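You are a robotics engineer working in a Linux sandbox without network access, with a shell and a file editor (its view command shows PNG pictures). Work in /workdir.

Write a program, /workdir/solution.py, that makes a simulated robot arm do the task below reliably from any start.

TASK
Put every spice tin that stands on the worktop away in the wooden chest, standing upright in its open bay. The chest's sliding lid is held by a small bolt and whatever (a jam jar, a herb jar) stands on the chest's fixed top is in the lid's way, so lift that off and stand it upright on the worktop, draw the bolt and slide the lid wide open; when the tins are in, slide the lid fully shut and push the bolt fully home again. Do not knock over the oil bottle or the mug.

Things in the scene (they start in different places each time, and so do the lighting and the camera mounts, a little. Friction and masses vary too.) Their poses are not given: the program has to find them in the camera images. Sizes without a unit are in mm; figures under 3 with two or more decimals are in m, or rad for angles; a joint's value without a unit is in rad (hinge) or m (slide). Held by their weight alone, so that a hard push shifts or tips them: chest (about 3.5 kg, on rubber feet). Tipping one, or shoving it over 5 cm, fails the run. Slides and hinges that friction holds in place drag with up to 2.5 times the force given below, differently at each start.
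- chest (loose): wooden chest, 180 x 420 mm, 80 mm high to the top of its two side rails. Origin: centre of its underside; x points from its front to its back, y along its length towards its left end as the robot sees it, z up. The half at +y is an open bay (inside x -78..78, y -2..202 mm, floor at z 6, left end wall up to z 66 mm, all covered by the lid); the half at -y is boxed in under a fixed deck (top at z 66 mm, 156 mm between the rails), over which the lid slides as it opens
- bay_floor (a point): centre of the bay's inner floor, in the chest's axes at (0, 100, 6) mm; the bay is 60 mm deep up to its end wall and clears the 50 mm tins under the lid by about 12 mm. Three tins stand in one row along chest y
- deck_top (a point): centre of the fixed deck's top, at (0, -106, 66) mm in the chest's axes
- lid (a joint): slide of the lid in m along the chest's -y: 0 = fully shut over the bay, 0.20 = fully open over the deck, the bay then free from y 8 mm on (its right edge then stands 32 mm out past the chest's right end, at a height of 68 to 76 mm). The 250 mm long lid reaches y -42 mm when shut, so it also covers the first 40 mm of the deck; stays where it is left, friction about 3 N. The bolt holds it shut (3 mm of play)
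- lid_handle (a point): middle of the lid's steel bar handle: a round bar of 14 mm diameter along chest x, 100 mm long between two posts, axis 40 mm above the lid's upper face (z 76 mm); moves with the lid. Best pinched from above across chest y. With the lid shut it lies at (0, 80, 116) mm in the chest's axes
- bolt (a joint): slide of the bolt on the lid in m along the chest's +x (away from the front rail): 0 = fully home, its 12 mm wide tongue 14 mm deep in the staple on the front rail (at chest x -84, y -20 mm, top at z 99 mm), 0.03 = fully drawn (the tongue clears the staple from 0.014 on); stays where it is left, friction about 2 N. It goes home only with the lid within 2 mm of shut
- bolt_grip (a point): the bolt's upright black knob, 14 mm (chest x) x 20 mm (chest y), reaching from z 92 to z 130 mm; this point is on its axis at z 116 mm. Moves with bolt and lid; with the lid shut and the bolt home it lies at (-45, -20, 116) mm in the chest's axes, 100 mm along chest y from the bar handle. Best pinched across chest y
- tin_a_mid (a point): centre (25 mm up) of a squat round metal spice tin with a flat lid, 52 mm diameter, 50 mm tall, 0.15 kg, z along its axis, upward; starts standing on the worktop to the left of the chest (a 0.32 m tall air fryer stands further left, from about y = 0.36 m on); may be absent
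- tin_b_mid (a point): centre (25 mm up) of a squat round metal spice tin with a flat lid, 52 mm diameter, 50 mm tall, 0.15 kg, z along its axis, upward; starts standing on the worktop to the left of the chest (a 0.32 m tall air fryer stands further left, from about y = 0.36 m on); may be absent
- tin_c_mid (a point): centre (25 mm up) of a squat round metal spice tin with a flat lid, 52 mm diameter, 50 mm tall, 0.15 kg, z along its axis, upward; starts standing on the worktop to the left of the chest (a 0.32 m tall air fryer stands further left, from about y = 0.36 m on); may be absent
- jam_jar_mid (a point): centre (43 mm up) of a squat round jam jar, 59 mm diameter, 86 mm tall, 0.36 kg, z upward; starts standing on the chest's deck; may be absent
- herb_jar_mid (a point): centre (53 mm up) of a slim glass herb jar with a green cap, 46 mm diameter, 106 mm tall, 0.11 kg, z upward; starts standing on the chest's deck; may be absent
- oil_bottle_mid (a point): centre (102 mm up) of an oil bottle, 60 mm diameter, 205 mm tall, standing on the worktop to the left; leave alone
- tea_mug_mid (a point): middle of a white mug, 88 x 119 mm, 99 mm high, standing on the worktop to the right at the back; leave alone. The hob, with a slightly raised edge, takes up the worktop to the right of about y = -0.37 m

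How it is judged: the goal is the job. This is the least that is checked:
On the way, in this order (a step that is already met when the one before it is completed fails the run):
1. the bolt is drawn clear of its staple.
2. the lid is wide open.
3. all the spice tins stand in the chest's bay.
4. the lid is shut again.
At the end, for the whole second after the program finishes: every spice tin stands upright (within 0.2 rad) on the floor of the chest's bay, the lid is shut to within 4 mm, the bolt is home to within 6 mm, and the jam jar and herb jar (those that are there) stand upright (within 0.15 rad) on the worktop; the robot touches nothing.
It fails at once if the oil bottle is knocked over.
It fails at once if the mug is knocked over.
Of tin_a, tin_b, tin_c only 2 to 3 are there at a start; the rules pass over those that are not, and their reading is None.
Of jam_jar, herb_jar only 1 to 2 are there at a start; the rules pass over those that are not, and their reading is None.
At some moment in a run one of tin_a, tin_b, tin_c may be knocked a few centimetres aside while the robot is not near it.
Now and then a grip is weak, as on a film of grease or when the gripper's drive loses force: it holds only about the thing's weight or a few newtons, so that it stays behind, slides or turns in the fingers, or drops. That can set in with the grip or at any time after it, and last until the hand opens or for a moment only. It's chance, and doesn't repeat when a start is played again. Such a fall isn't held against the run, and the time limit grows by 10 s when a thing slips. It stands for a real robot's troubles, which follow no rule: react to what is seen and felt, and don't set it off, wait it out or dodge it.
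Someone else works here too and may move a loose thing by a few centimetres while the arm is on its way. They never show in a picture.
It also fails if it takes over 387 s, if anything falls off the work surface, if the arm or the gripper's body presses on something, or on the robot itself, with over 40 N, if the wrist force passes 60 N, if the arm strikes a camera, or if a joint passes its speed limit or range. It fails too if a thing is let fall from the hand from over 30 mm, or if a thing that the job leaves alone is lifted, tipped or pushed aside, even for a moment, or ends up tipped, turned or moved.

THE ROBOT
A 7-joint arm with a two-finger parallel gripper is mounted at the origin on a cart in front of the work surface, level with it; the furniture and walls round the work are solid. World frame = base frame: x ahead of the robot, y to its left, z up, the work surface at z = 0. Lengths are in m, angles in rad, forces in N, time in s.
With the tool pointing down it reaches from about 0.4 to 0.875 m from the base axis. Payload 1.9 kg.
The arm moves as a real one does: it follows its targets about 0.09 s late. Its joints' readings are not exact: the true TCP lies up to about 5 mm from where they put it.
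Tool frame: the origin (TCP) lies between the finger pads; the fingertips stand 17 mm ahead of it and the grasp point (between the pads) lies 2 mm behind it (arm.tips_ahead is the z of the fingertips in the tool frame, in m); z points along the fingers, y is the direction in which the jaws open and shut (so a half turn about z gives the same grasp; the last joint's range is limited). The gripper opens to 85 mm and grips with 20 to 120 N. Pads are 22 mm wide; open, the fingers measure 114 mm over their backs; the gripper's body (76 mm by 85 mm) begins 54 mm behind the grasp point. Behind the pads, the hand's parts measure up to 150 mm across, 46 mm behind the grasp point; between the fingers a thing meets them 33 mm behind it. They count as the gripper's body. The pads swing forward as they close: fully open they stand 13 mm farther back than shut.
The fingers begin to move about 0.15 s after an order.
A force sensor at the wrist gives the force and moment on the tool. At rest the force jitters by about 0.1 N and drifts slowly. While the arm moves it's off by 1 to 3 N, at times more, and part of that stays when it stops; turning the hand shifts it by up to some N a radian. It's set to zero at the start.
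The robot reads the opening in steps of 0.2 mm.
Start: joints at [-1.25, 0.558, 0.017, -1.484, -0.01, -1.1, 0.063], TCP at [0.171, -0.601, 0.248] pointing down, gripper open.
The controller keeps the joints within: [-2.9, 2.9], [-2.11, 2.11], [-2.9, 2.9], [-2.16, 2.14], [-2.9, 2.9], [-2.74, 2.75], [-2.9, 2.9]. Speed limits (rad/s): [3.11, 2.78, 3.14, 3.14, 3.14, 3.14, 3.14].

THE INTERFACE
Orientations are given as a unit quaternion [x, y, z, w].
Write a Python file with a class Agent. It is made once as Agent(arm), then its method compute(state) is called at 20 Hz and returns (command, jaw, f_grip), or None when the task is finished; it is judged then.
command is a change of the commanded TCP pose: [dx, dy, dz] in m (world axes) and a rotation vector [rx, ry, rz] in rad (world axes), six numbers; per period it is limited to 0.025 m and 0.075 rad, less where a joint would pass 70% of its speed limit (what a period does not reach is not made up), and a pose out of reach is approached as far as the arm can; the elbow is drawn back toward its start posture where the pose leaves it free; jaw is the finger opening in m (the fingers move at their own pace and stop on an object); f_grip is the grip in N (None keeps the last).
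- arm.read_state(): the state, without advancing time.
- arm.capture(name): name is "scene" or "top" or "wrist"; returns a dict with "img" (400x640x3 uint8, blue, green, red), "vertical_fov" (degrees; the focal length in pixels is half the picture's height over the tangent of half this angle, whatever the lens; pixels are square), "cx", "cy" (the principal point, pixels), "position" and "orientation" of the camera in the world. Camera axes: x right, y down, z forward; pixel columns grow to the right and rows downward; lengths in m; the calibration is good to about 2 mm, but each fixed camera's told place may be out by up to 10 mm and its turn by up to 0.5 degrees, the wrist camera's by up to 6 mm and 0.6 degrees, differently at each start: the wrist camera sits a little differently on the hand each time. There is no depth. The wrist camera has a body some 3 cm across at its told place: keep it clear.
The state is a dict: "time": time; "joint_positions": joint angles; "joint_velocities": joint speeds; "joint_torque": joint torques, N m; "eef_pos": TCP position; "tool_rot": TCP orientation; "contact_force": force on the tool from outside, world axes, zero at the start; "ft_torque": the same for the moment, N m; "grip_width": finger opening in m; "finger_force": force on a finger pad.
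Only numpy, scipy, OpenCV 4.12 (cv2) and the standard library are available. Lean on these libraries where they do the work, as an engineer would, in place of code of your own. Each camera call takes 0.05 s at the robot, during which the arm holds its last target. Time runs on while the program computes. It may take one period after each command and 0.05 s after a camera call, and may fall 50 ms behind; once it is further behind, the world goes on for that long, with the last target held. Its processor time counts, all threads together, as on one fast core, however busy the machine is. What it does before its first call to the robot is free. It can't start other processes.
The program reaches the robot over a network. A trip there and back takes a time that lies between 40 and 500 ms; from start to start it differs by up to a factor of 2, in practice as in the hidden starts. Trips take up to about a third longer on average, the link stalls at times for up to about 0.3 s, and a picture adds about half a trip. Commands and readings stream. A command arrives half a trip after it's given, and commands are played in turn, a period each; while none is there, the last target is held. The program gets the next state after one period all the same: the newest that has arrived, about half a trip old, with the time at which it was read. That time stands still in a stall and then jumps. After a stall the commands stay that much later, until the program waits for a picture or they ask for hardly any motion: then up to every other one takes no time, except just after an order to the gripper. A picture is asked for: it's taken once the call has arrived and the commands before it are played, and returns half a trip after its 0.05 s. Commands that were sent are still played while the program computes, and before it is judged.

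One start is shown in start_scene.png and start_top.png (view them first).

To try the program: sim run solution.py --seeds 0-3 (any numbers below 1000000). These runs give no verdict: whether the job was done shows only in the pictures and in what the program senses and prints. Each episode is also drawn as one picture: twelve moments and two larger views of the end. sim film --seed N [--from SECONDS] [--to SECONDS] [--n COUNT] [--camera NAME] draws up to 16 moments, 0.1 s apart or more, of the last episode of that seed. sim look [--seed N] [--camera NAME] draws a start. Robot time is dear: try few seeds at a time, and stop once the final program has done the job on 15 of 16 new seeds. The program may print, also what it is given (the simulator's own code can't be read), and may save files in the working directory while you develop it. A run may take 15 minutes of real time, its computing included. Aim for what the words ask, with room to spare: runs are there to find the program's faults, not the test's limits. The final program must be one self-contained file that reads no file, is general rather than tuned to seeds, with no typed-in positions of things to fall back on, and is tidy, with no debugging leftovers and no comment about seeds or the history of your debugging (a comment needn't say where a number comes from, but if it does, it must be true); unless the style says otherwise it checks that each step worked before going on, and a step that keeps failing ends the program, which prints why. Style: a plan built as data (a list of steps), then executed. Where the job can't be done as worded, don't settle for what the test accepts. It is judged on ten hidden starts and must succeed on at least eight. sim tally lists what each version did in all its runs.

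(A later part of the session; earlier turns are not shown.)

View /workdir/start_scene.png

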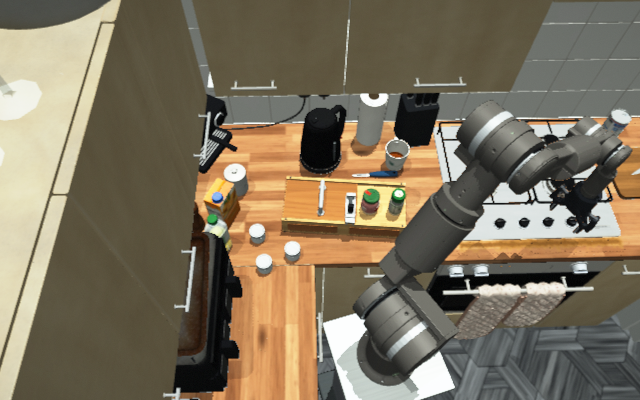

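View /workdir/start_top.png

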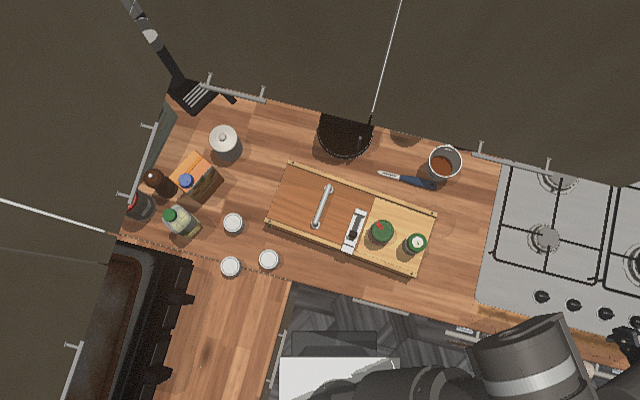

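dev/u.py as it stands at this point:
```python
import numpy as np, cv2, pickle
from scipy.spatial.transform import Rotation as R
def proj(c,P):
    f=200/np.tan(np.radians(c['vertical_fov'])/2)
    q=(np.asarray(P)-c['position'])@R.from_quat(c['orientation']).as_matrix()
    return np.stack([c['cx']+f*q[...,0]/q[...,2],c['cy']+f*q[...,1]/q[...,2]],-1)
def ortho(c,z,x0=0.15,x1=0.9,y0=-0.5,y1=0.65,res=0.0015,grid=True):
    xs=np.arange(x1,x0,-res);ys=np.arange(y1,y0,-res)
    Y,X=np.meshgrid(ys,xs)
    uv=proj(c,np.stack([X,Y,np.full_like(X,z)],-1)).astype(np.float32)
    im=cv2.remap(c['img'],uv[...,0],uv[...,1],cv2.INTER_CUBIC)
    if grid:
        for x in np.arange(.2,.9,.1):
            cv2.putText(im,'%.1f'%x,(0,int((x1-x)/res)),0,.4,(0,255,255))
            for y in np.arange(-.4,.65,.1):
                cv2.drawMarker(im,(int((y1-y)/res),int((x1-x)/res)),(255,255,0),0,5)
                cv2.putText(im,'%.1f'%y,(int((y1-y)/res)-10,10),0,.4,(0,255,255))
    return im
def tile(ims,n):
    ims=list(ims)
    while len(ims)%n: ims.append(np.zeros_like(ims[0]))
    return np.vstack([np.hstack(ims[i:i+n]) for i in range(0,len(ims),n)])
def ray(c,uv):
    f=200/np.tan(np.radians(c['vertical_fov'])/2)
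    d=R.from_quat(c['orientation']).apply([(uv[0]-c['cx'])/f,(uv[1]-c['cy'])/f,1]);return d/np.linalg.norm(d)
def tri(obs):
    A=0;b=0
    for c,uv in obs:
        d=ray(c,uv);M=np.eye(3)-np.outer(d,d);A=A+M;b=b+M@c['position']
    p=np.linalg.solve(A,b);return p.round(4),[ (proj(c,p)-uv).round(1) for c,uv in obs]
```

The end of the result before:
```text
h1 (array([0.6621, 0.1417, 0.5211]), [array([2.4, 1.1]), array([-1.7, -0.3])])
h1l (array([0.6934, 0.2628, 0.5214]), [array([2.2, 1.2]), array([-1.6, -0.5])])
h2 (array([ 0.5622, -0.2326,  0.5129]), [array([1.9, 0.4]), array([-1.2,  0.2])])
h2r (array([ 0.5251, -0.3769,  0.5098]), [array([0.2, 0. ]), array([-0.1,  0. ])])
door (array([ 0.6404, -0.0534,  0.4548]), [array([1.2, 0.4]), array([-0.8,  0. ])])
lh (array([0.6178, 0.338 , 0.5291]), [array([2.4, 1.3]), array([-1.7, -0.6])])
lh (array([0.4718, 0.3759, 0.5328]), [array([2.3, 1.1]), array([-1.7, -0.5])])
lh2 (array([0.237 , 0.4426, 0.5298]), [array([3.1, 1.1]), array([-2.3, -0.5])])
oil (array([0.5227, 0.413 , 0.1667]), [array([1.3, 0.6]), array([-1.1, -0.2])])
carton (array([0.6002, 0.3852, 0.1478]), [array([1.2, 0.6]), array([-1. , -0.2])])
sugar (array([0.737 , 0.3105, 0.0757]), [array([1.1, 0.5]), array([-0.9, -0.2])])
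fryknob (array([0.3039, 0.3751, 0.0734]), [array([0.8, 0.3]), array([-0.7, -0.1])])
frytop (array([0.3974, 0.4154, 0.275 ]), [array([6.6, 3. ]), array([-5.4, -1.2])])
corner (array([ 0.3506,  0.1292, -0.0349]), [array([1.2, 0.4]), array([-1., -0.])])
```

```bash
cd /workdir; cat > dev/explore.py <<'E'
import numpy as np, cv2, pickle
from scipy.spatial.transform import Rotation as R
def down(y): return R.from_euler('z',y)*R.from_euler('x',np.pi)
class Agent:
    def __init__(s, arm):
        s.arm=arm; s.g=None; s.jaw=.085; s.log=[]; s.pics=[]
    def compute(s, st):
        s.st=st
        if s.g is None:
            s.p=st['eef_pos'].copy(); s.r=R.from_quat(st['tool_rot']); s.g=s.run()
        s.log.append((st,s.p.copy(),s.r.as_quat()))
        c=next(s.g,None)
        return None if c is None else (c,s.jaw,40)
    def move(s,p,yaw):
        d=np.array(p)-s.p; w=(down(yaw)*s.r.inv()).as_rotvec()
        n=int(max(np.linalg.norm(d)/.18,np.linalg.norm(w)/.7,.5)*20)
        u=(1-np.cos(np.linspace(0,np.pi,n+1)))/2
        for k in np.diff(u):
            s.p=s.p+k*d; s.r=R.from_rotvec(k*w)*s.r
            yield np.r_[k*d,k*w]
    def wait(s,n):
        for i in range(n): yield np.zeros(6)
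    def snap(s,*names):
        yield from s.wait(8)
        d={n:s.arm.capture(n) for n in names}; d['st']=s.arm.read_state(); s.pics.append(d)
        print(d['st']['time'],((d['st']['eef_pos']-s.p)*1000).round(1),d['st']['joint_positions'].round(2),d['st']['contact_force'].round(1))
    def run(s):
        yield from s.snap('top','scene','wrist')
        yield from s.move((.40,-.2,.22),-.3); yield from s.snap('top','scene','wrist')
        yield from s.move((.47,0,.22),-.3); yield from s.snap('top','scene','wrist')
        yield from s.move((.47,0,.22),1.27); yield from s.snap('top','scene','wrist')
        yield from s.move((.47,0,.17),-.3); yield from s.snap('wrist')
        yield from s.move((.47,0,.22),-1.87); yield from s.snap('wrist')
        yield from s.move((.41,.2,.2),-.3); yield from s.snap('top','scene','wrist')
        yield from s.move((.39,.22,.12),-.3); yield from s.snap('top','scene','wrist')
        s.jaw=0; yield from s.wait(25); yield from s.snap('wrist')
        pickle.dump((s.pics,s.log),open('dev/e_%d.pkl'%int(s.pics[0]['top']['position'][0]*1e6),'wb'))
E
time sim run dev/explore.py --seeds 0-1; cd dev; mv e_331809.pkl e0.pkl; mv e_326638.pkl e1.pkl; python3 -c "
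from u import *
P,L=pickle.load(open('e1.pkl','rb'))
cv2.imwrite('a.png',tile([p['wrist']['img'] for p in P],3))
cv2.imwrite('b.png',tile([p[k]['img'] for p in P[1:] if 'top' in p for k in('top','scene')],2))
"
```

View /workdir/dev/a.png

View /workdir/dev/b.png

```text
seed 0: ran (35.64 s)
  peaks (forces smoothed over 0.04 s; joint_speed as a share of its limit): {'wrist_N': 1.79, 'joint_speed': 0.33}
  printed:
    2.375 [-0. -0.  0.] [-1.25  0.56  0.02 -1.48 -0.01 -1.1   0.06] [ 0.  -0.1 -0.1]
    7.6667 [ 0.2 -0.4  0.9] [-0.47  0.28  0.1  -2.02 -0.04 -0.84 -0.05] [-1.2 -0.1 -0.5]
    11.4833 [ 0.  -0.4  0.9] [ 0.01  0.32  0.08 -1.96 -0.04 -0.86  0.41] [-1.3 -0.3 -0. ]
    16.35 [ 0.  -0.4  1. ] [-0.05  0.31  0.15 -1.98 -0.06 -0.86 -1.14] [-1.2 -2.   0. ]
    19.7083 [1.2 0.8 0.3] [ 0.26  0.47 -0.25 -1.93  0.17 -0.76  0.22] [-1.3 -0.2  0.3]
    23.2917 [ 1.1 -0.   1.9] [ 0.4   0.46 -0.45 -1.83  0.24 -0.9   1.71] [0.4 0.1 0. ]
    28.2583 [ 0.2 -0.5  0.6] [ 0.54  0.35 -0.02 -2.    0.01 -0.8   0.82] [-1.3  0.  -0.3]
    31.55 [ 0.1 -0.5  1. ] [ 0.63  0.48 -0.05 -2.08  0.04 -0.58  0.85] [-1.  -0.1  0.2]
    34.125 [ 0.  -0.3  0.9] [ 0.65  0.48 -0.08 -2.07  0.07 -0.59  0.82] [-1.1 -0.2  0. ]
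seed 1: ran (31.41 s)
  peaks (forces smoothed over 0.04 s; joint_speed as a share of its limit): {'wrist_N': 1.81, 'joint_speed': 0.33}
  printed:
    1.9833 [-0. -0.  0.] [-1.25  0.56  0.02 -1.48 -0.01 -1.1   0.06] [-0.  0.  0.]
    6.6333 [ 0.2 -0.4  0.9] [-0.47  0.28  0.1  -2.02 -0.04 -0.84 -0.05] [0.1 1.  0.1]
    9.875 [ 0.  -0.4  0.9] [ 0.01  0.32  0.08 -1.96 -0.04 -0.86  0.41] [0.3 1.1 0.3]
    14.2417 [ 0.  -0.4  1. ] [-0.05  0.31  0.15 -1.98 -0.06 -0.86 -1.14] [-0.3  1.9  0.1]
    17.4833 [1.3 0.6 0.7] [ 0.26  0.47 -0.25 -1.93  0.16 -0.76  0.22] [ 0.7  0.9 -0.1]
    20.7583 [2.2 0.2 2.4] [ 0.4   0.46 -0.45 -1.83  0.25 -0.9   1.71] [-0.5 -0.4  0.3]
    25.025 [ 0.3 -0.5  1. ] [ 0.54  0.34 -0.02 -2.    0.01 -0.8   0.82] [0.5 1.  0.1]
    27.675 [ 0.1 -0.5  1. ] [ 0.63  0.48 -0.05 -2.08  0.04 -0.58  0.85] [ 0.7  0.7 -0.2]
    29.8917 [ 0.  -0.3  0.9] [ 0.65  0.48 -0.08 -2.07  0.07 -0.59  0.82] [0.6 1.  0.2]
seed 0 drawn, picture: /workdir/pics/film_10_0.png
seed 1 drawn, picture: /workdir/pics/film_10_1.png
2 run

real	0m34.879s
user	0m0.021s
sys	0m0.008s
```

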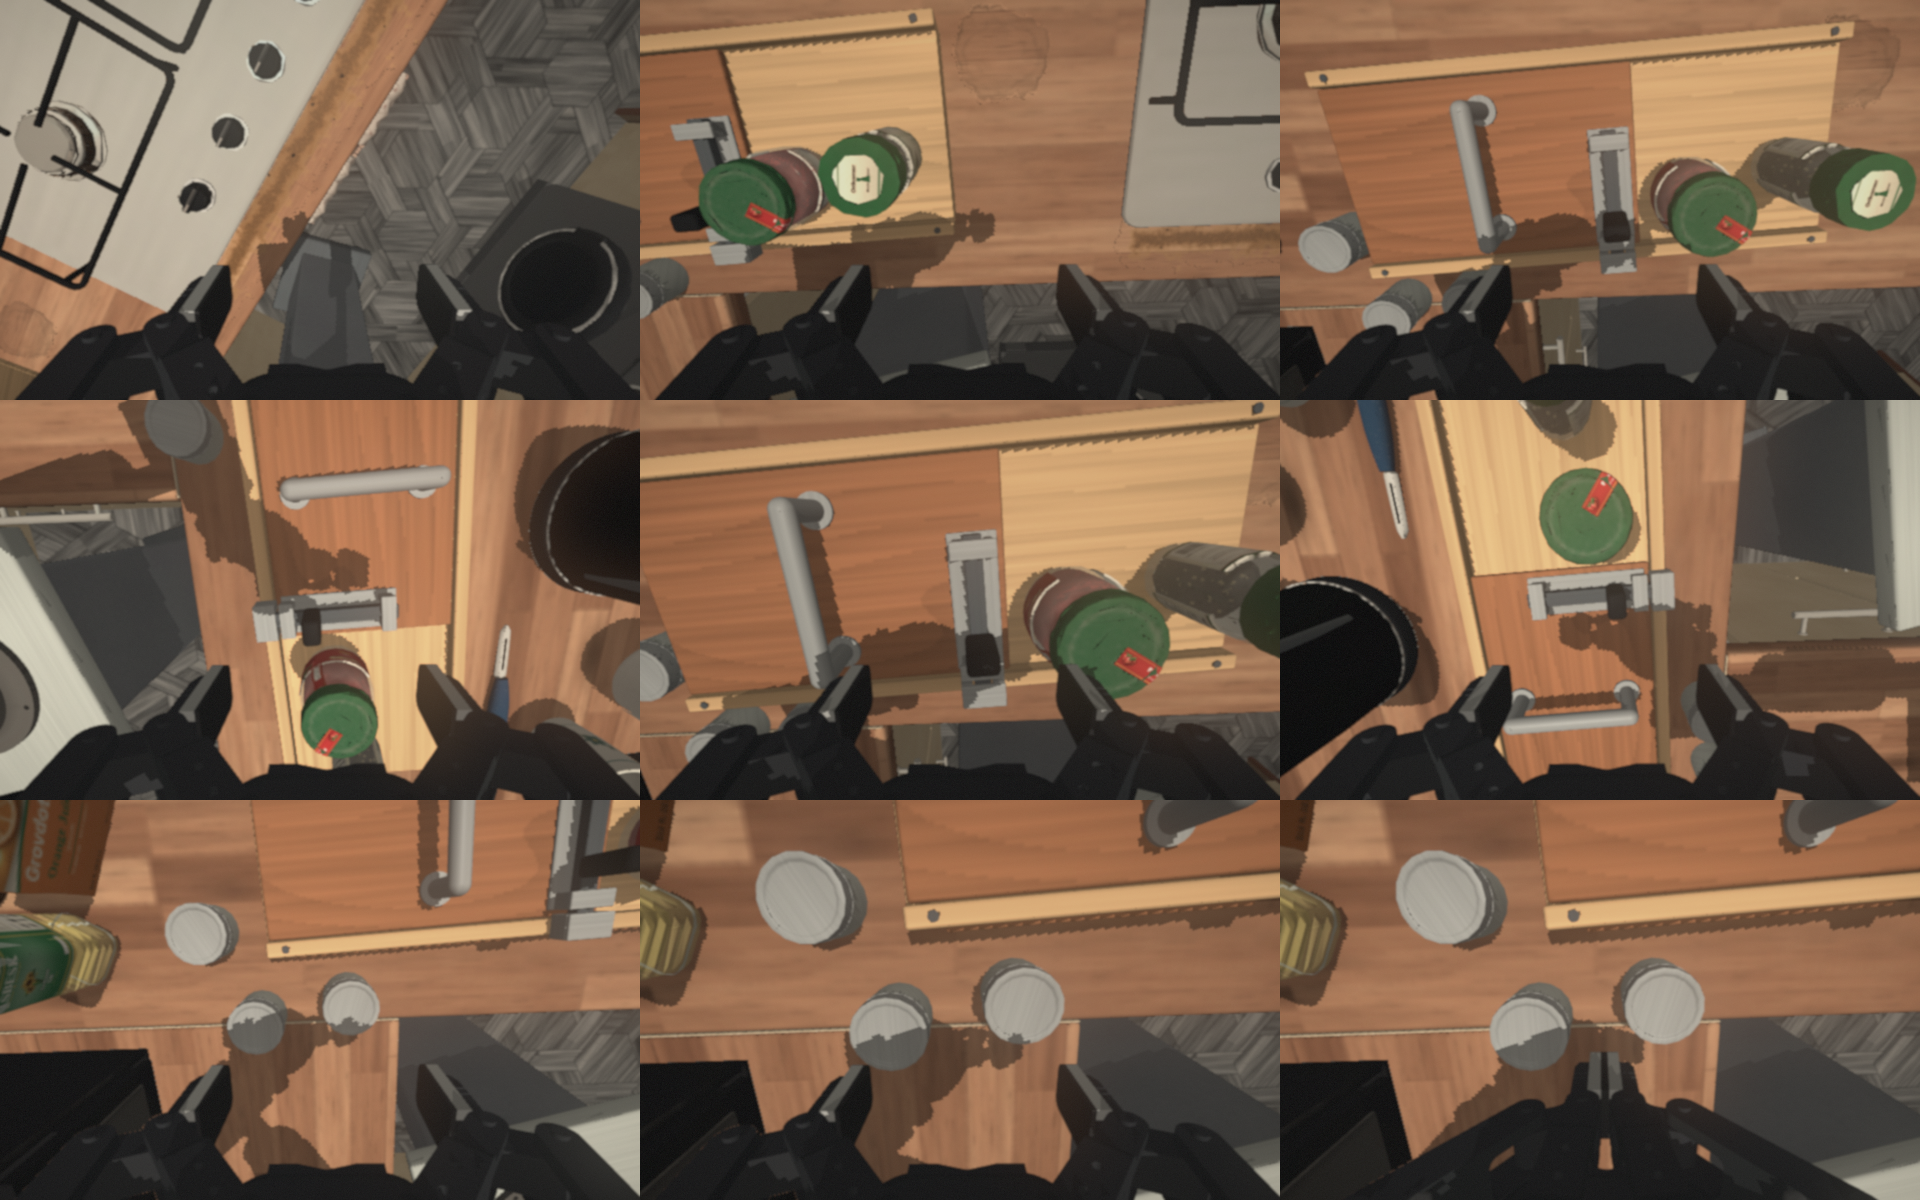

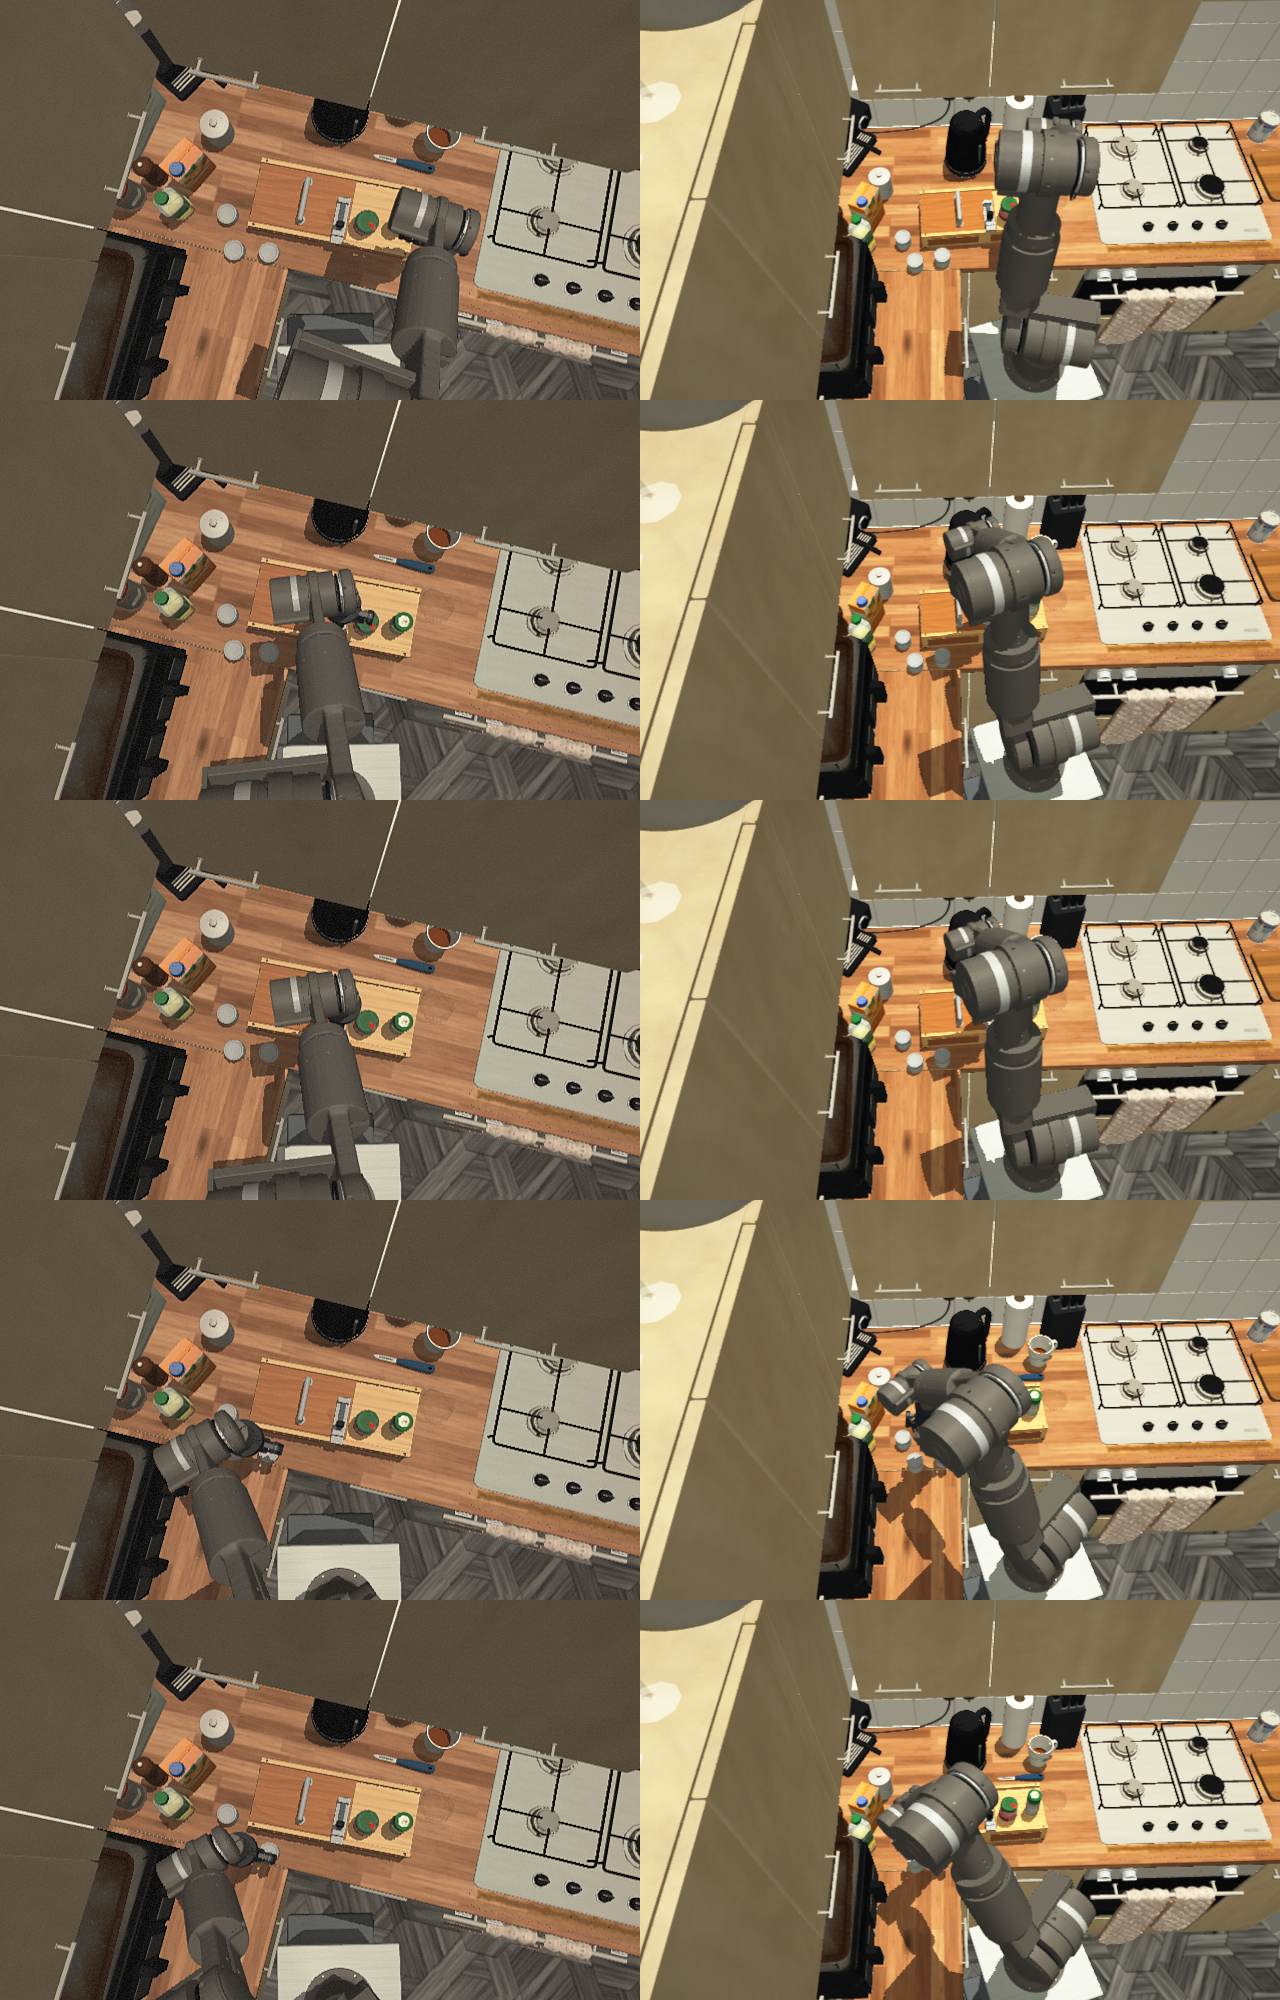

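```bash
cd /workdir/dev; cat > kin.py <<'E'
from u import *
from scipy.optimize import least_squares
P,L=pickle.load(open('e1.pkl','rb'))
Q=np.array([l[0]['joint_positions'] for l in L[::5]]);X=np.array([l[0]['eef_pos'] for l in L[::5]])
def fk(q,d):
    r=R.from_euler('ZY',q[:2]);p=np.array([0,0,d[0]])+r.apply([0,0,d[1]])
    r=r*R.from_euler('ZY',[q[2],-q[3]]);p=p+r.apply([0,0,d[2]])
    r=r*R.from_euler('ZY',[q[4],-q[5]]);p=p+r.apply([0,0,d[3]])
    return p+R.from_euler('z',q[0]).apply([0,d[4],0])+R.from_euler('ZYZ',q[:3]).apply([0,d[5],0])+r.apply([0,d[6],0])
s=least_squares(lambda d:np.ravel([fk(q,d)-x for q,x in zip(Q,X)]),[.35,.4,.4,.3,0,0,0]);print(s.x,np.abs(s.fun).max())
d=s.x
for z in (.03,.1,.15,.2,.25):
    m2=d[1]**2+d[2]**2+2*d[1]*d[2]*np.cos(2.15);print(z,np.sqrt(m2-(z+d[3]-d[0])**2+sum(d[4:])**2))
for p in P[:4]:
    r=R.from_quat(p['st']['tool_rot']);c=p['wrist']
    print(r.inv().apply(c['position']-p['st']['eef_pos']).round(4),(r.inv()*R.from_quat(c['orientation'])).as_rotvec().round(4))
for l in L[-36::3]: print(l[0]['time'],l[0]['grip_width'],l[0]['finger_force'])
for l in L[60:130:3]: print(l[0]['time'],((l[0]['eef_pos']-l[1])*1000).round(1),l[0]['contact_force'].round(1))
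E
python3 kin.py
python3 -c "
from u import *
ims=[]
for k in '01':
    P,L=pickle.load(open('e%s.pkl'%k,'rb'))
    ims.append(cv2.resize(P[2]['wrist']['img'][:320],None,fx=2.5,fy=2.5,interpolation=cv2.INTER_CUBIC))
cv2.imwrite('a.png',tile(ims,1))
"
```

View /workdir/dev/a.png

```text
[ 0.30142001  0.50982     0.39569     0.30542001  0.09       -0.0698
 -0.05402   ] 8.272804663533861e-11
0.03 0.44230887101880645
0.1 0.43125066652562827
0.15 0.41602540472495314
0.2 0.39392529415401034
0.25 0.36369924026877765
[ 0.0728 -0.0064 -0.1254] [-0.2276 -0.2268  1.559 ]
[ 0.0728 -0.0064 -0.1254] [-0.2276 -0.2268  1.5589]
[ 0.0728 -0.0064 -0.1254] [-0.2276 -0.2268  1.559 ]
[ 0.0725 -0.0073 -0.1247] [-0.2267 -0.2291  1.5585]
25.8167 0.085007 0.0
27.7167 0.085007 0.0
27.8667 0.085007 0.0
28.0 0.085007 0.0
28.175 0.083655 0.0
28.275 0.070473 0.0
28.475 0.040898 0.0
28.6083 0.019773 0.0
28.7583 0.000169 0.0
28.9167 0.0 0.0
29.0417 0.0 0.0
29.225 0.0 0.0
4.55 [-16.3 -27.9   3.6] [2.3 1.2 0.9]
4.725 [ -5.9 -10.4   3.2] [1.  1.  0.6]
4.8833 [-0.4 -0.6  2.9] [0.9 0.9 0.3]
6.75 [-1.1 -4.1  0.9] [0.1 1.  0.2]
6.8917 [ -7.7 -22.8   0.9] [-0.   0.8  0.2]
7.05 [-18.7 -54.4   0.9] [ 0.1  0.7 -0. ]
7.1583 [-31.  -90.5   1. ] [-0.5  1.4 -0.2]
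7.3333 [ -37.  -111.7    1.1] [-0.5 -0.2  0.6]
7.4833 [ -37.2 -115.9    1.1] [0.8 0.2 0.8]
7.6417 [-32.8 -98.4   1. ] [-0.9  0.3  0.5]
7.7833 [-27.2 -74.9   1.1] [-0.5 -1.5  1.1]
7.9417 [-15.2 -40.7   1.3] [1.3 0.9 1.7]
8.0917 [ -5.7 -13.5   1. ] [ 0.3  1.6 -0. ]
9.925 [ 0.  -0.4  0.9] [0.3 1.  0.2]
10.0833 [ 0.  -0.4  0.9] [0.4 0.9 0.3]
10.25 [ 0.  -0.4  0.9] [0.3 0.9 0.1]
10.3917 [-0.1  0.4  0.9] [0.5 1.  0.1]
10.5417 [ 0.3 -0.2  1.5] [ 0.3  0.7 -0.4]
10.7 [ 0.4 -0.2  1.2] [0.3 0.8 0.3]
10.825 [ 0.4 -0.2  1.2] [-0.2  1.9  0.4]
11.0 [1.6 1.8 0.8] [0.4 0.2 0.3]
11.15 [3.2 2.7 0.5] [ 0.8  1.  -0.4]
11.3 [4.8 2.8 1.1] [-0.1  2.1  0.3]
11.4417 [4.4 2.7 1. ] [-0.2  0.4 -0.6]
```

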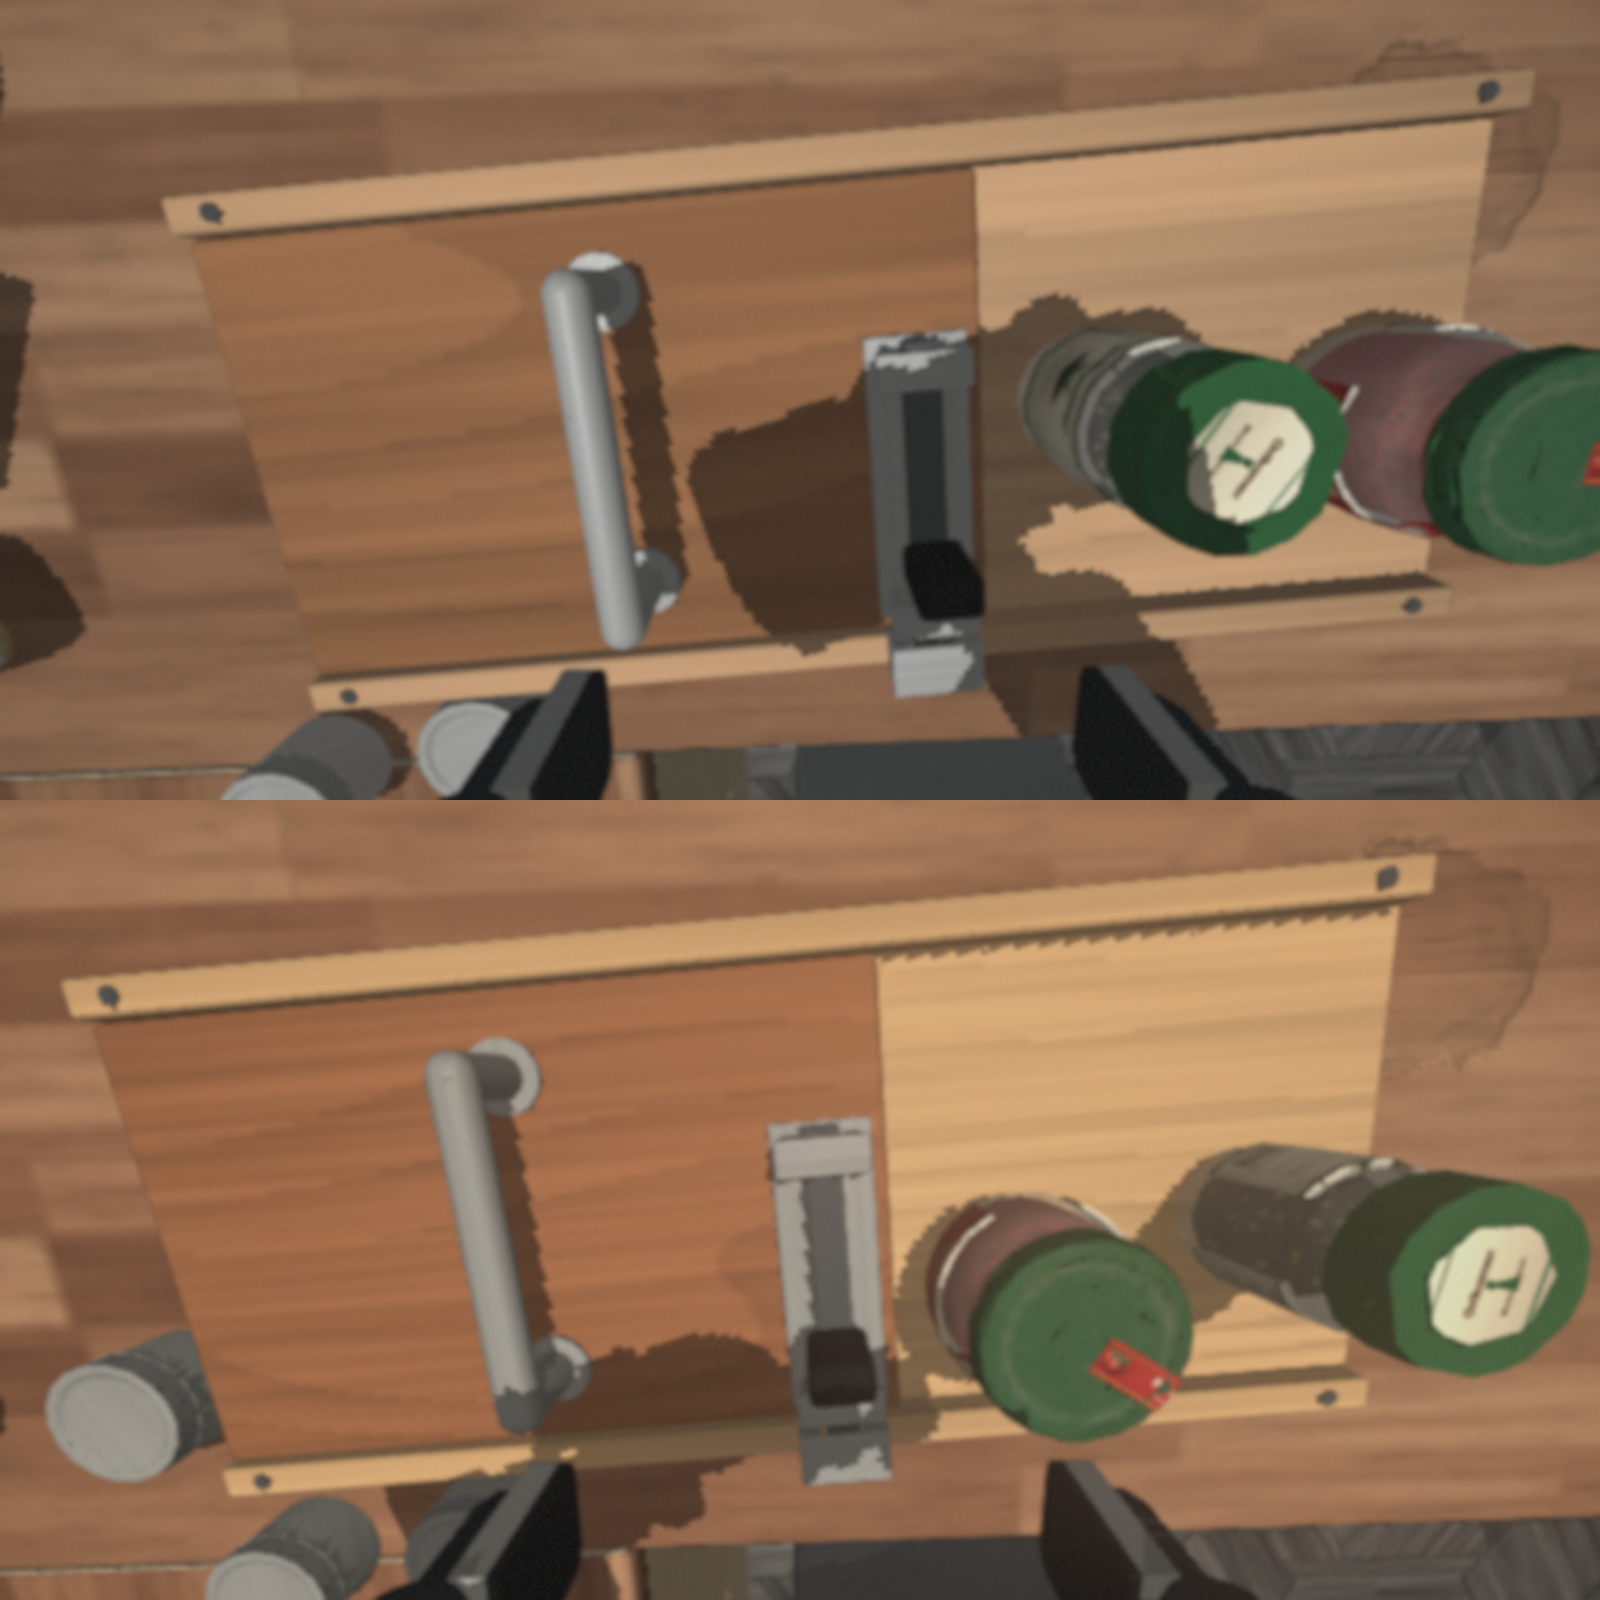

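```bash
cd /workdir; python3 - <<'E'
s=open('dev/explore.py').read()
a=s.index("        yield from s.move((.40"); b=s.index("        pickle.dump")
s=s[:a]+'''        for p,y in [((.47,0,.26),-.3),((.46,0,.21),-.3),((.43,-.15,.22),-.3),((.46,-.15,.23),-1.),((.47,-.1,.24),-1.87),((.48,.0,.26),-.9),((.48,.1,.2),-.3),((.5,.16,.16),-.3),((.5,.12,.2),.5),((.5,.12,.2),1.27),((.5,.06,.26),1.27),((.48,0,.26),.3)]:
            yield from s.move(p,y); yield from s.snap('wrist')
'''+s[b:]
open('dev/explore2.py','w').write(s)
E
sim run dev/explore2.py --seeds 4; cd dev; mv e_329648.pkl e4.pkl
cat > ba.py <<'E'
from u import *
from scipy.optimize import least_squares
P,L=pickle.load(open('e4.pkl','rb'))
ims=[];obs=[]
S=np.array([[1,1],[1,-1],[-1,1],[-1,-1]])
def scr(c,a=.084,b=.198): return R.from_euler('z',c[2]).apply(np.c_[S*[a,b],np.full(4,.0805)])+[c[0],c[1],0]
c0=[.49,-.02,-.37]
for p in P[1:]:
    c=p['wrist'];im=c['img'].copy();f=im.astype(np.float32)
    w=(f[...,2]-f[...,0])/(f[...,2]+f[...,0]+8)
    n,l,st,ce=cv2.connectedComponentsWithStats((w<.13).astype(np.uint8))
    ok=[i for i in range(1,n) if 8<st[i,4]<250 and .6<st[i,2]/st[i,3]<1.6]
    for k,uv in enumerate(proj(c,scr(c0))):
        cv2.circle(im,tuple(uv.astype(int).tolist()),25,(255,0,0))
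        if ok:
            i=min(ok,key=lambda i:np.linalg.norm(ce[i]-uv))
            if np.linalg.norm(ce[i]-uv)<25: obs.append((c,k,ce[i]));cv2.circle(im,tuple(ce[i].astype(int).tolist()),9,(0,255,0))
    ims.append(im)
cv2.imwrite('a.png',tile(ims,3))
def res(x):
    o=[];W=scr(x[:3],x[9],x[10])
    for c,k,uv in obs:
        r=R.from_quat(c['orientation']);q=(r*R.from_rotvec(x[6:9])).inv().apply(W[k]-c['position']-r.apply(x[3:6]))
        n=q[:2]/q[2];r2=n@n;f=200/np.tan(np.radians(c['vertical_fov'])/2)
        o+=list(f*n*(1+x[11]*r2+x[12]*r2*r2)+[c['cx'],c['cy']]-uv)
    return np.r_[o,x[3:6]/.01,x[6:9]/.02,(x[9]-.084)/.0001,x[12]*K]
for K in (1,1e4):
    s=least_squares(res,np.r_[c0,np.zeros(6),.084,.198,0,0],loss='soft_l1');print(len(obs),s.x.round(4),s.fun[:-8].std())
print(s.fun.round(1))
E
python3 ba.py
```

View /workdir/dev/a.png

```text
seed 4: ran (30.08 s)
  peaks (forces smoothed over 0.04 s; joint_speed as a share of its limit): {'wrist_N': 2.5, 'joint_speed': 0.36}
  printed:
    2.175 [-0. -0.  0.] [-1.25  0.56  0.02 -1.48 -0.01 -1.1   0.06] [ 0.   0.1 -0. ]
    7.1 [ 0.  -0.6  0.9] [-0.05  0.26  0.15 -1.92 -0.05 -0.96  0.42] [ 0.9 -0.5  0.2]
    8.5917 [-0.8 -0.4  0.7] [ 0.02  0.32  0.06 -2.   -0.03 -0.83  0.4 ] [ 0.9 -0.1 -0.3]
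    10.4167 [-0.4 -1.2  0.8] [-0.22  0.32 -0.05 -1.97  0.02 -0.85  0.02] [ 0.4  0.2 -0. ]
    12.4333 [1.2 0.8 0.3] [-0.11  0.39 -0.17 -1.85  0.09 -0.91  0.68] [ 0.1  0.1 -0.2]
    14.6583 [-0.   1.3 -0.2] [ 0.07  0.4  -0.28 -1.83  0.13 -0.94  1.61] [0.3 0.5 0.3]
    17.0417 [ 0.7 -0.7  2.7] [ 0.1   0.31 -0.04 -1.86  0.01 -0.97  0.96] [ 0.2 -0.   0.3]
    18.9667 [-1.3 -1.4  0.2] [ 0.23  0.38  0.06 -1.93 -0.04 -0.83  0.6 ] [ 0.9 -0.5  0.4]
    20.45 [ 0.7 -1.4  0.5] [ 0.35  0.5   0.04 -1.87 -0.03 -0.77  0.7 ] [1.  0.1 0.1]
    22.5333 [ 0.3 -1.   1.4] [ 0.21  0.41  0.13 -1.88 -0.07 -0.85 -0.13] [ 1.4  0.4 -0.1]
    24.7333 [-0.7 -0.9  0.3] [ 0.17  0.4   0.17 -1.89 -0.09 -0.85 -0.89] [1.6 0.7 0. ]
    26.2333 [ 0.  -0.7  1. ] [ 0.12  0.32  0.09 -1.83 -0.03 -0.99 -1.05] [1.6 0.8 0.1]
    28.6083 [0.1 0.8 0.1] [ 0.19  0.34 -0.15 -1.83  0.06 -0.98 -0.29] [ 0.9 -0.2  0.3]
seed 4 drawn, picture: /workdir/pics/film_11_4.png
1 run
12 [ 4.987e-01 -6.980e-02 -3.327e-01  3.000e-04  1.600e-03  2.100e-03
  2.300e-03  3.100e-03 -2.100e-03  8.400e-02  2.354e-01 -3.000e-02
  1.980e-02] 0.20801925867397977
12 [ 5.743e-01  1.494e-01 -3.346e-01  9.000e-04  2.000e-03 -2.000e-04
  3.900e-03  9.000e-04 -2.700e-03  8.400e-02  3.700e-03 -8.000e-04
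  0.000e+00] 0.23581700300046682
[-0.   0.3 -0.3 -0.1 -0.5  0.1 -0.1 -0.2  0.5 -0.2  0.1 -0.2  0.2  0.3
  0.  -0.1  0.1  0.4 -0.1 -0.3  0.1 -0.1 -0.2 -0.1  0.1  0.2 -0.   0.2
  0.  -0.1  0.1  0. ]
```

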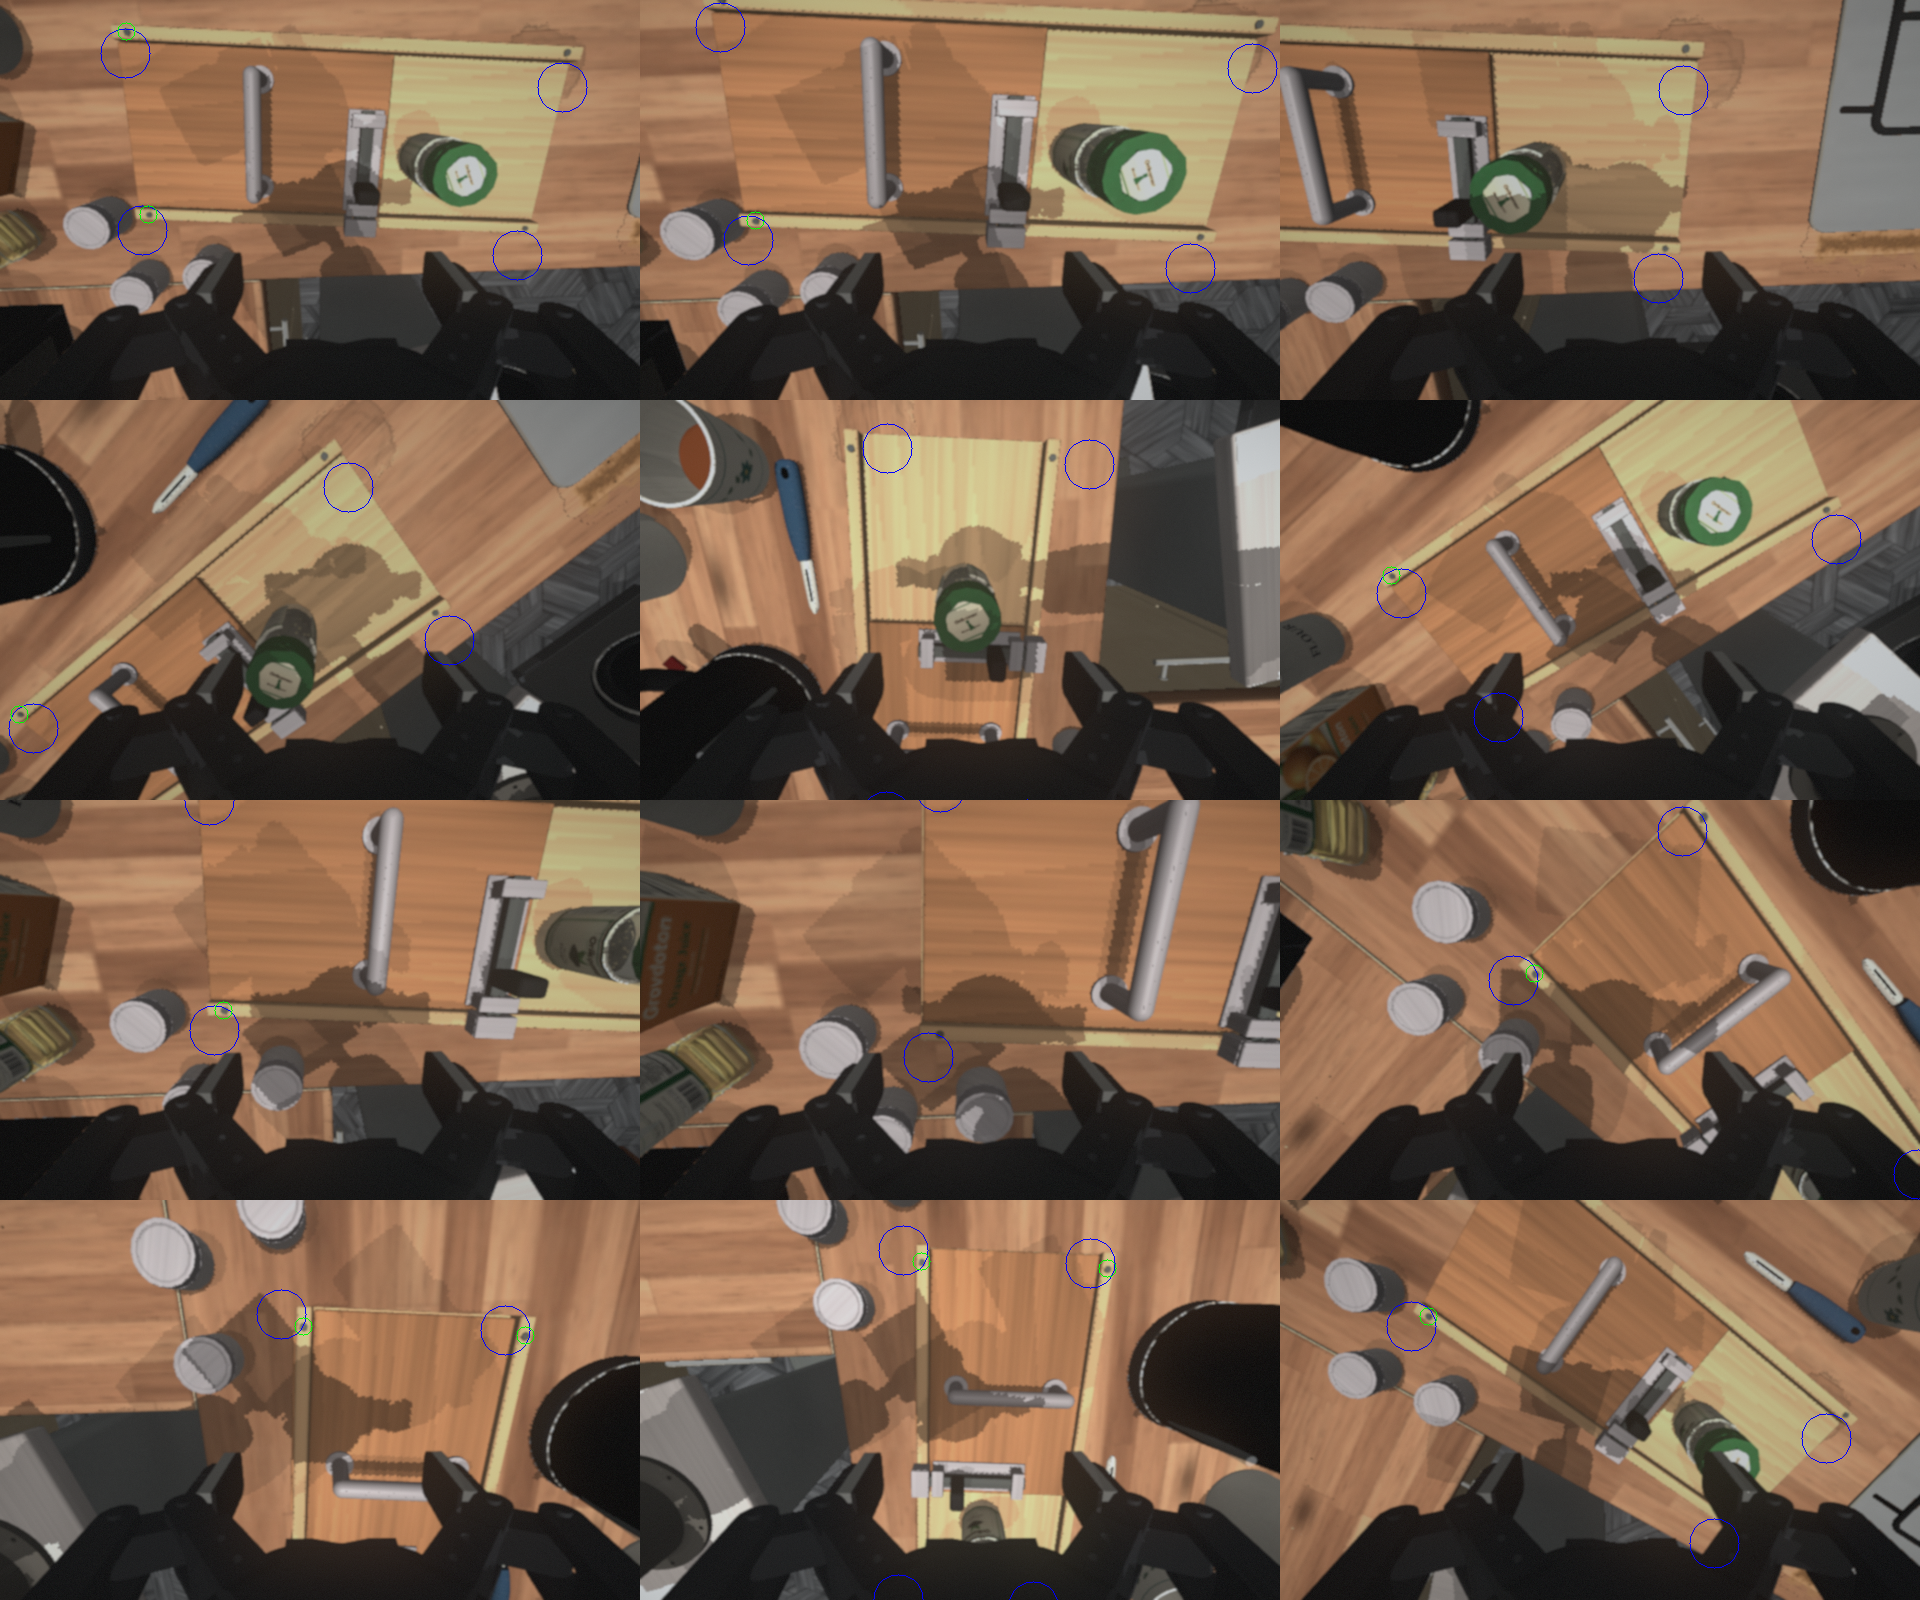

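```bash
cd /workdir/dev; cat > ba.py <<'E'
from u import *
from scipy.optimize import least_squares
from scipy import ndimage
S=np.array([[1,1],[1,-1],[-1,1],[-1,-1]])
def scr(c,a=.084,b=.198): return R.from_euler('z',c[2]).apply(np.c_[S*[a,b],np.full(4,.0805)])+[c[0],c[1],0]
def spots(c):
    im=ortho(c,.0805,.25,.75,-.33,.3,.001,False)
    g=np.log(cv2.GaussianBlur(im[...,2].astype(np.float32),(0,0),.7)+5)
    ring=np.zeros((11,11),np.uint8);cv2.circle(ring,(5,5),4,1)
    sc=cv2.erode(g,ring)-g
    l,n=ndimage.label(sc>.15)
    out=[]
    bh=cv2.morphologyEx(g,cv2.MORPH_BLACKHAT,cv2.getStructuringElement(cv2.MORPH_ELLIPSE,(9,9)))
    for (r,cc),m in zip(ndimage.center_of_mass(sc,l,range(1,n+1)),ndimage.maximum(sc,l,range(1,n+1))):
        out.append([.75-r*.001,.3-cc*.001,.0805,m])
    return np.array(out).reshape(-1,4)
for name,c0 in (('e4',[.5,-.025,-.33]),('e0',[.49,-.02,-.2]),('e1',[.49,.02,-.2])):
  P,L=pickle.load(open(name+'.pkl','rb'));obs=[]
  for p in P[1:]:
    c=p['wrist'];sp=spots(c);used=[]
    for k,w in enumerate(scr(c0)):
        d=np.linalg.norm(sp[:,:3]-w,axis=1)
        if len(d) and d.min()<.018: obs.append((c,k,proj(c,sp[d.argmin(),:3])));used.append(d.argmin())
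    print(sp[used,3].round(2),np.delete(sp[:,3],used).round(2))
  def res(x):
    o=[];W=scr(x[:3],x[9],x[10])
    for c,k,uv in obs:
        r=R.from_quat(c['orientation']);q=(r*R.from_rotvec(x[6:9])).inv().apply(W[k]-c['position']-r.apply(x[3:6]))
        n=q[:2]/q[2];r2=n@n;f=200/np.tan(np.radians(c['vertical_fov'])/2)
        o+=list(f*n*(1+x[11]*r2+x[12]*r2*r2)+[c['cx'],c['cy']]-uv)
    return np.r_[o,x[3:6]/.01,x[6:9]/.02,(x[9]-.084)/.01,x[12]*K]
  np.set_printoptions(suppress=True,linewidth=150)
  for K in (1,1e4):
    s=least_squares(res,np.r_[c0,np.zeros(6),.084,.198,0,0],loss='soft_l1',x_scale='jac');print(len(obs),s.x.round(4),s.fun[:-8].std())
E
python3 ba.py
```

```text
[0.39 0.35 0.32 0.42] [0.27]
[0.31 0.44 0.31] [0.31]
[0.34 0.36] [0.34 0.31]
[0.39 0.31 0.31] [0.31 0.27 1.68]
[0.33 0.32] [0.17 0.16 0.25 0.21 0.2  0.19 0.32]
[0.41 0.33] [0.26]
[0.37] [0.15]
[0.38] []
[0.26 0.38] []
[0.34 0.29] []
[0.31 0.31] []
[0.33 0.41] [0.18 0.22 0.17]
26 [ 0.5113 -0.0318 -0.3374 -0.0004  0.0014 -0.0033  0.0014  0.005  -0.0009  0.0846  0.1963 -0.0027  0.0036] 0.2634702915673258
26 [ 0.5113 -0.0318 -0.3375 -0.0004  0.0014 -0.0038  0.0012  0.0049 -0.0009  0.0847  0.1963  0.0027  0.    ] 0.26892686134528143
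[0.31 0.38] [0.17 0.4  0.16 0.37]
[0.35 0.34 0.52 0.38] [0.46]
[] [0.23]
[0.32 0.48 0.34] [0.31 0.23 0.17 0.36]
[] [0.45]
[0.42] [0.18]
[0.46] []
[0.49] []
12 [ 0.491  -0.023  -0.2069 -0.0001 -0.0012  0.0041 -0.0001  0.0109 -0.0014  0.0844  0.1965 -0.0208  0.0164] 0.2157913905505029
12 [ 0.4905 -0.0232 -0.208   0.0001 -0.0011  0.0028 -0.0015  0.0113 -0.0002  0.0844  0.1963  0.0018  0.    ] 0.3037096544247312
[0.36 0.35] [0.17 0.31 0.48]
[0.28 0.27] [0.41 0.46 0.32 0.33]
[] [0.4]
[0.31 0.31] [0.48 0.18 0.19 0.36]
[] [0.33]
[] [0.37 0.33]
[] [0.44 0.37]
[] [0.42]
6 [ 0.5013 -0.0069 -0.2113  0.0001 -0.0006  0.0019 -0.0008  0.0054 -0.0036  0.0845  0.1816  0.0004  0.0018] 0.11066804648908948
6 [ 0.4951 -0.0353 -0.2112  0.0001 -0.0005  0.0016 -0.0006  0.0061 -0.0035  0.0845  0.1527  0.0045  0.    ] 0.11100653235836119
```

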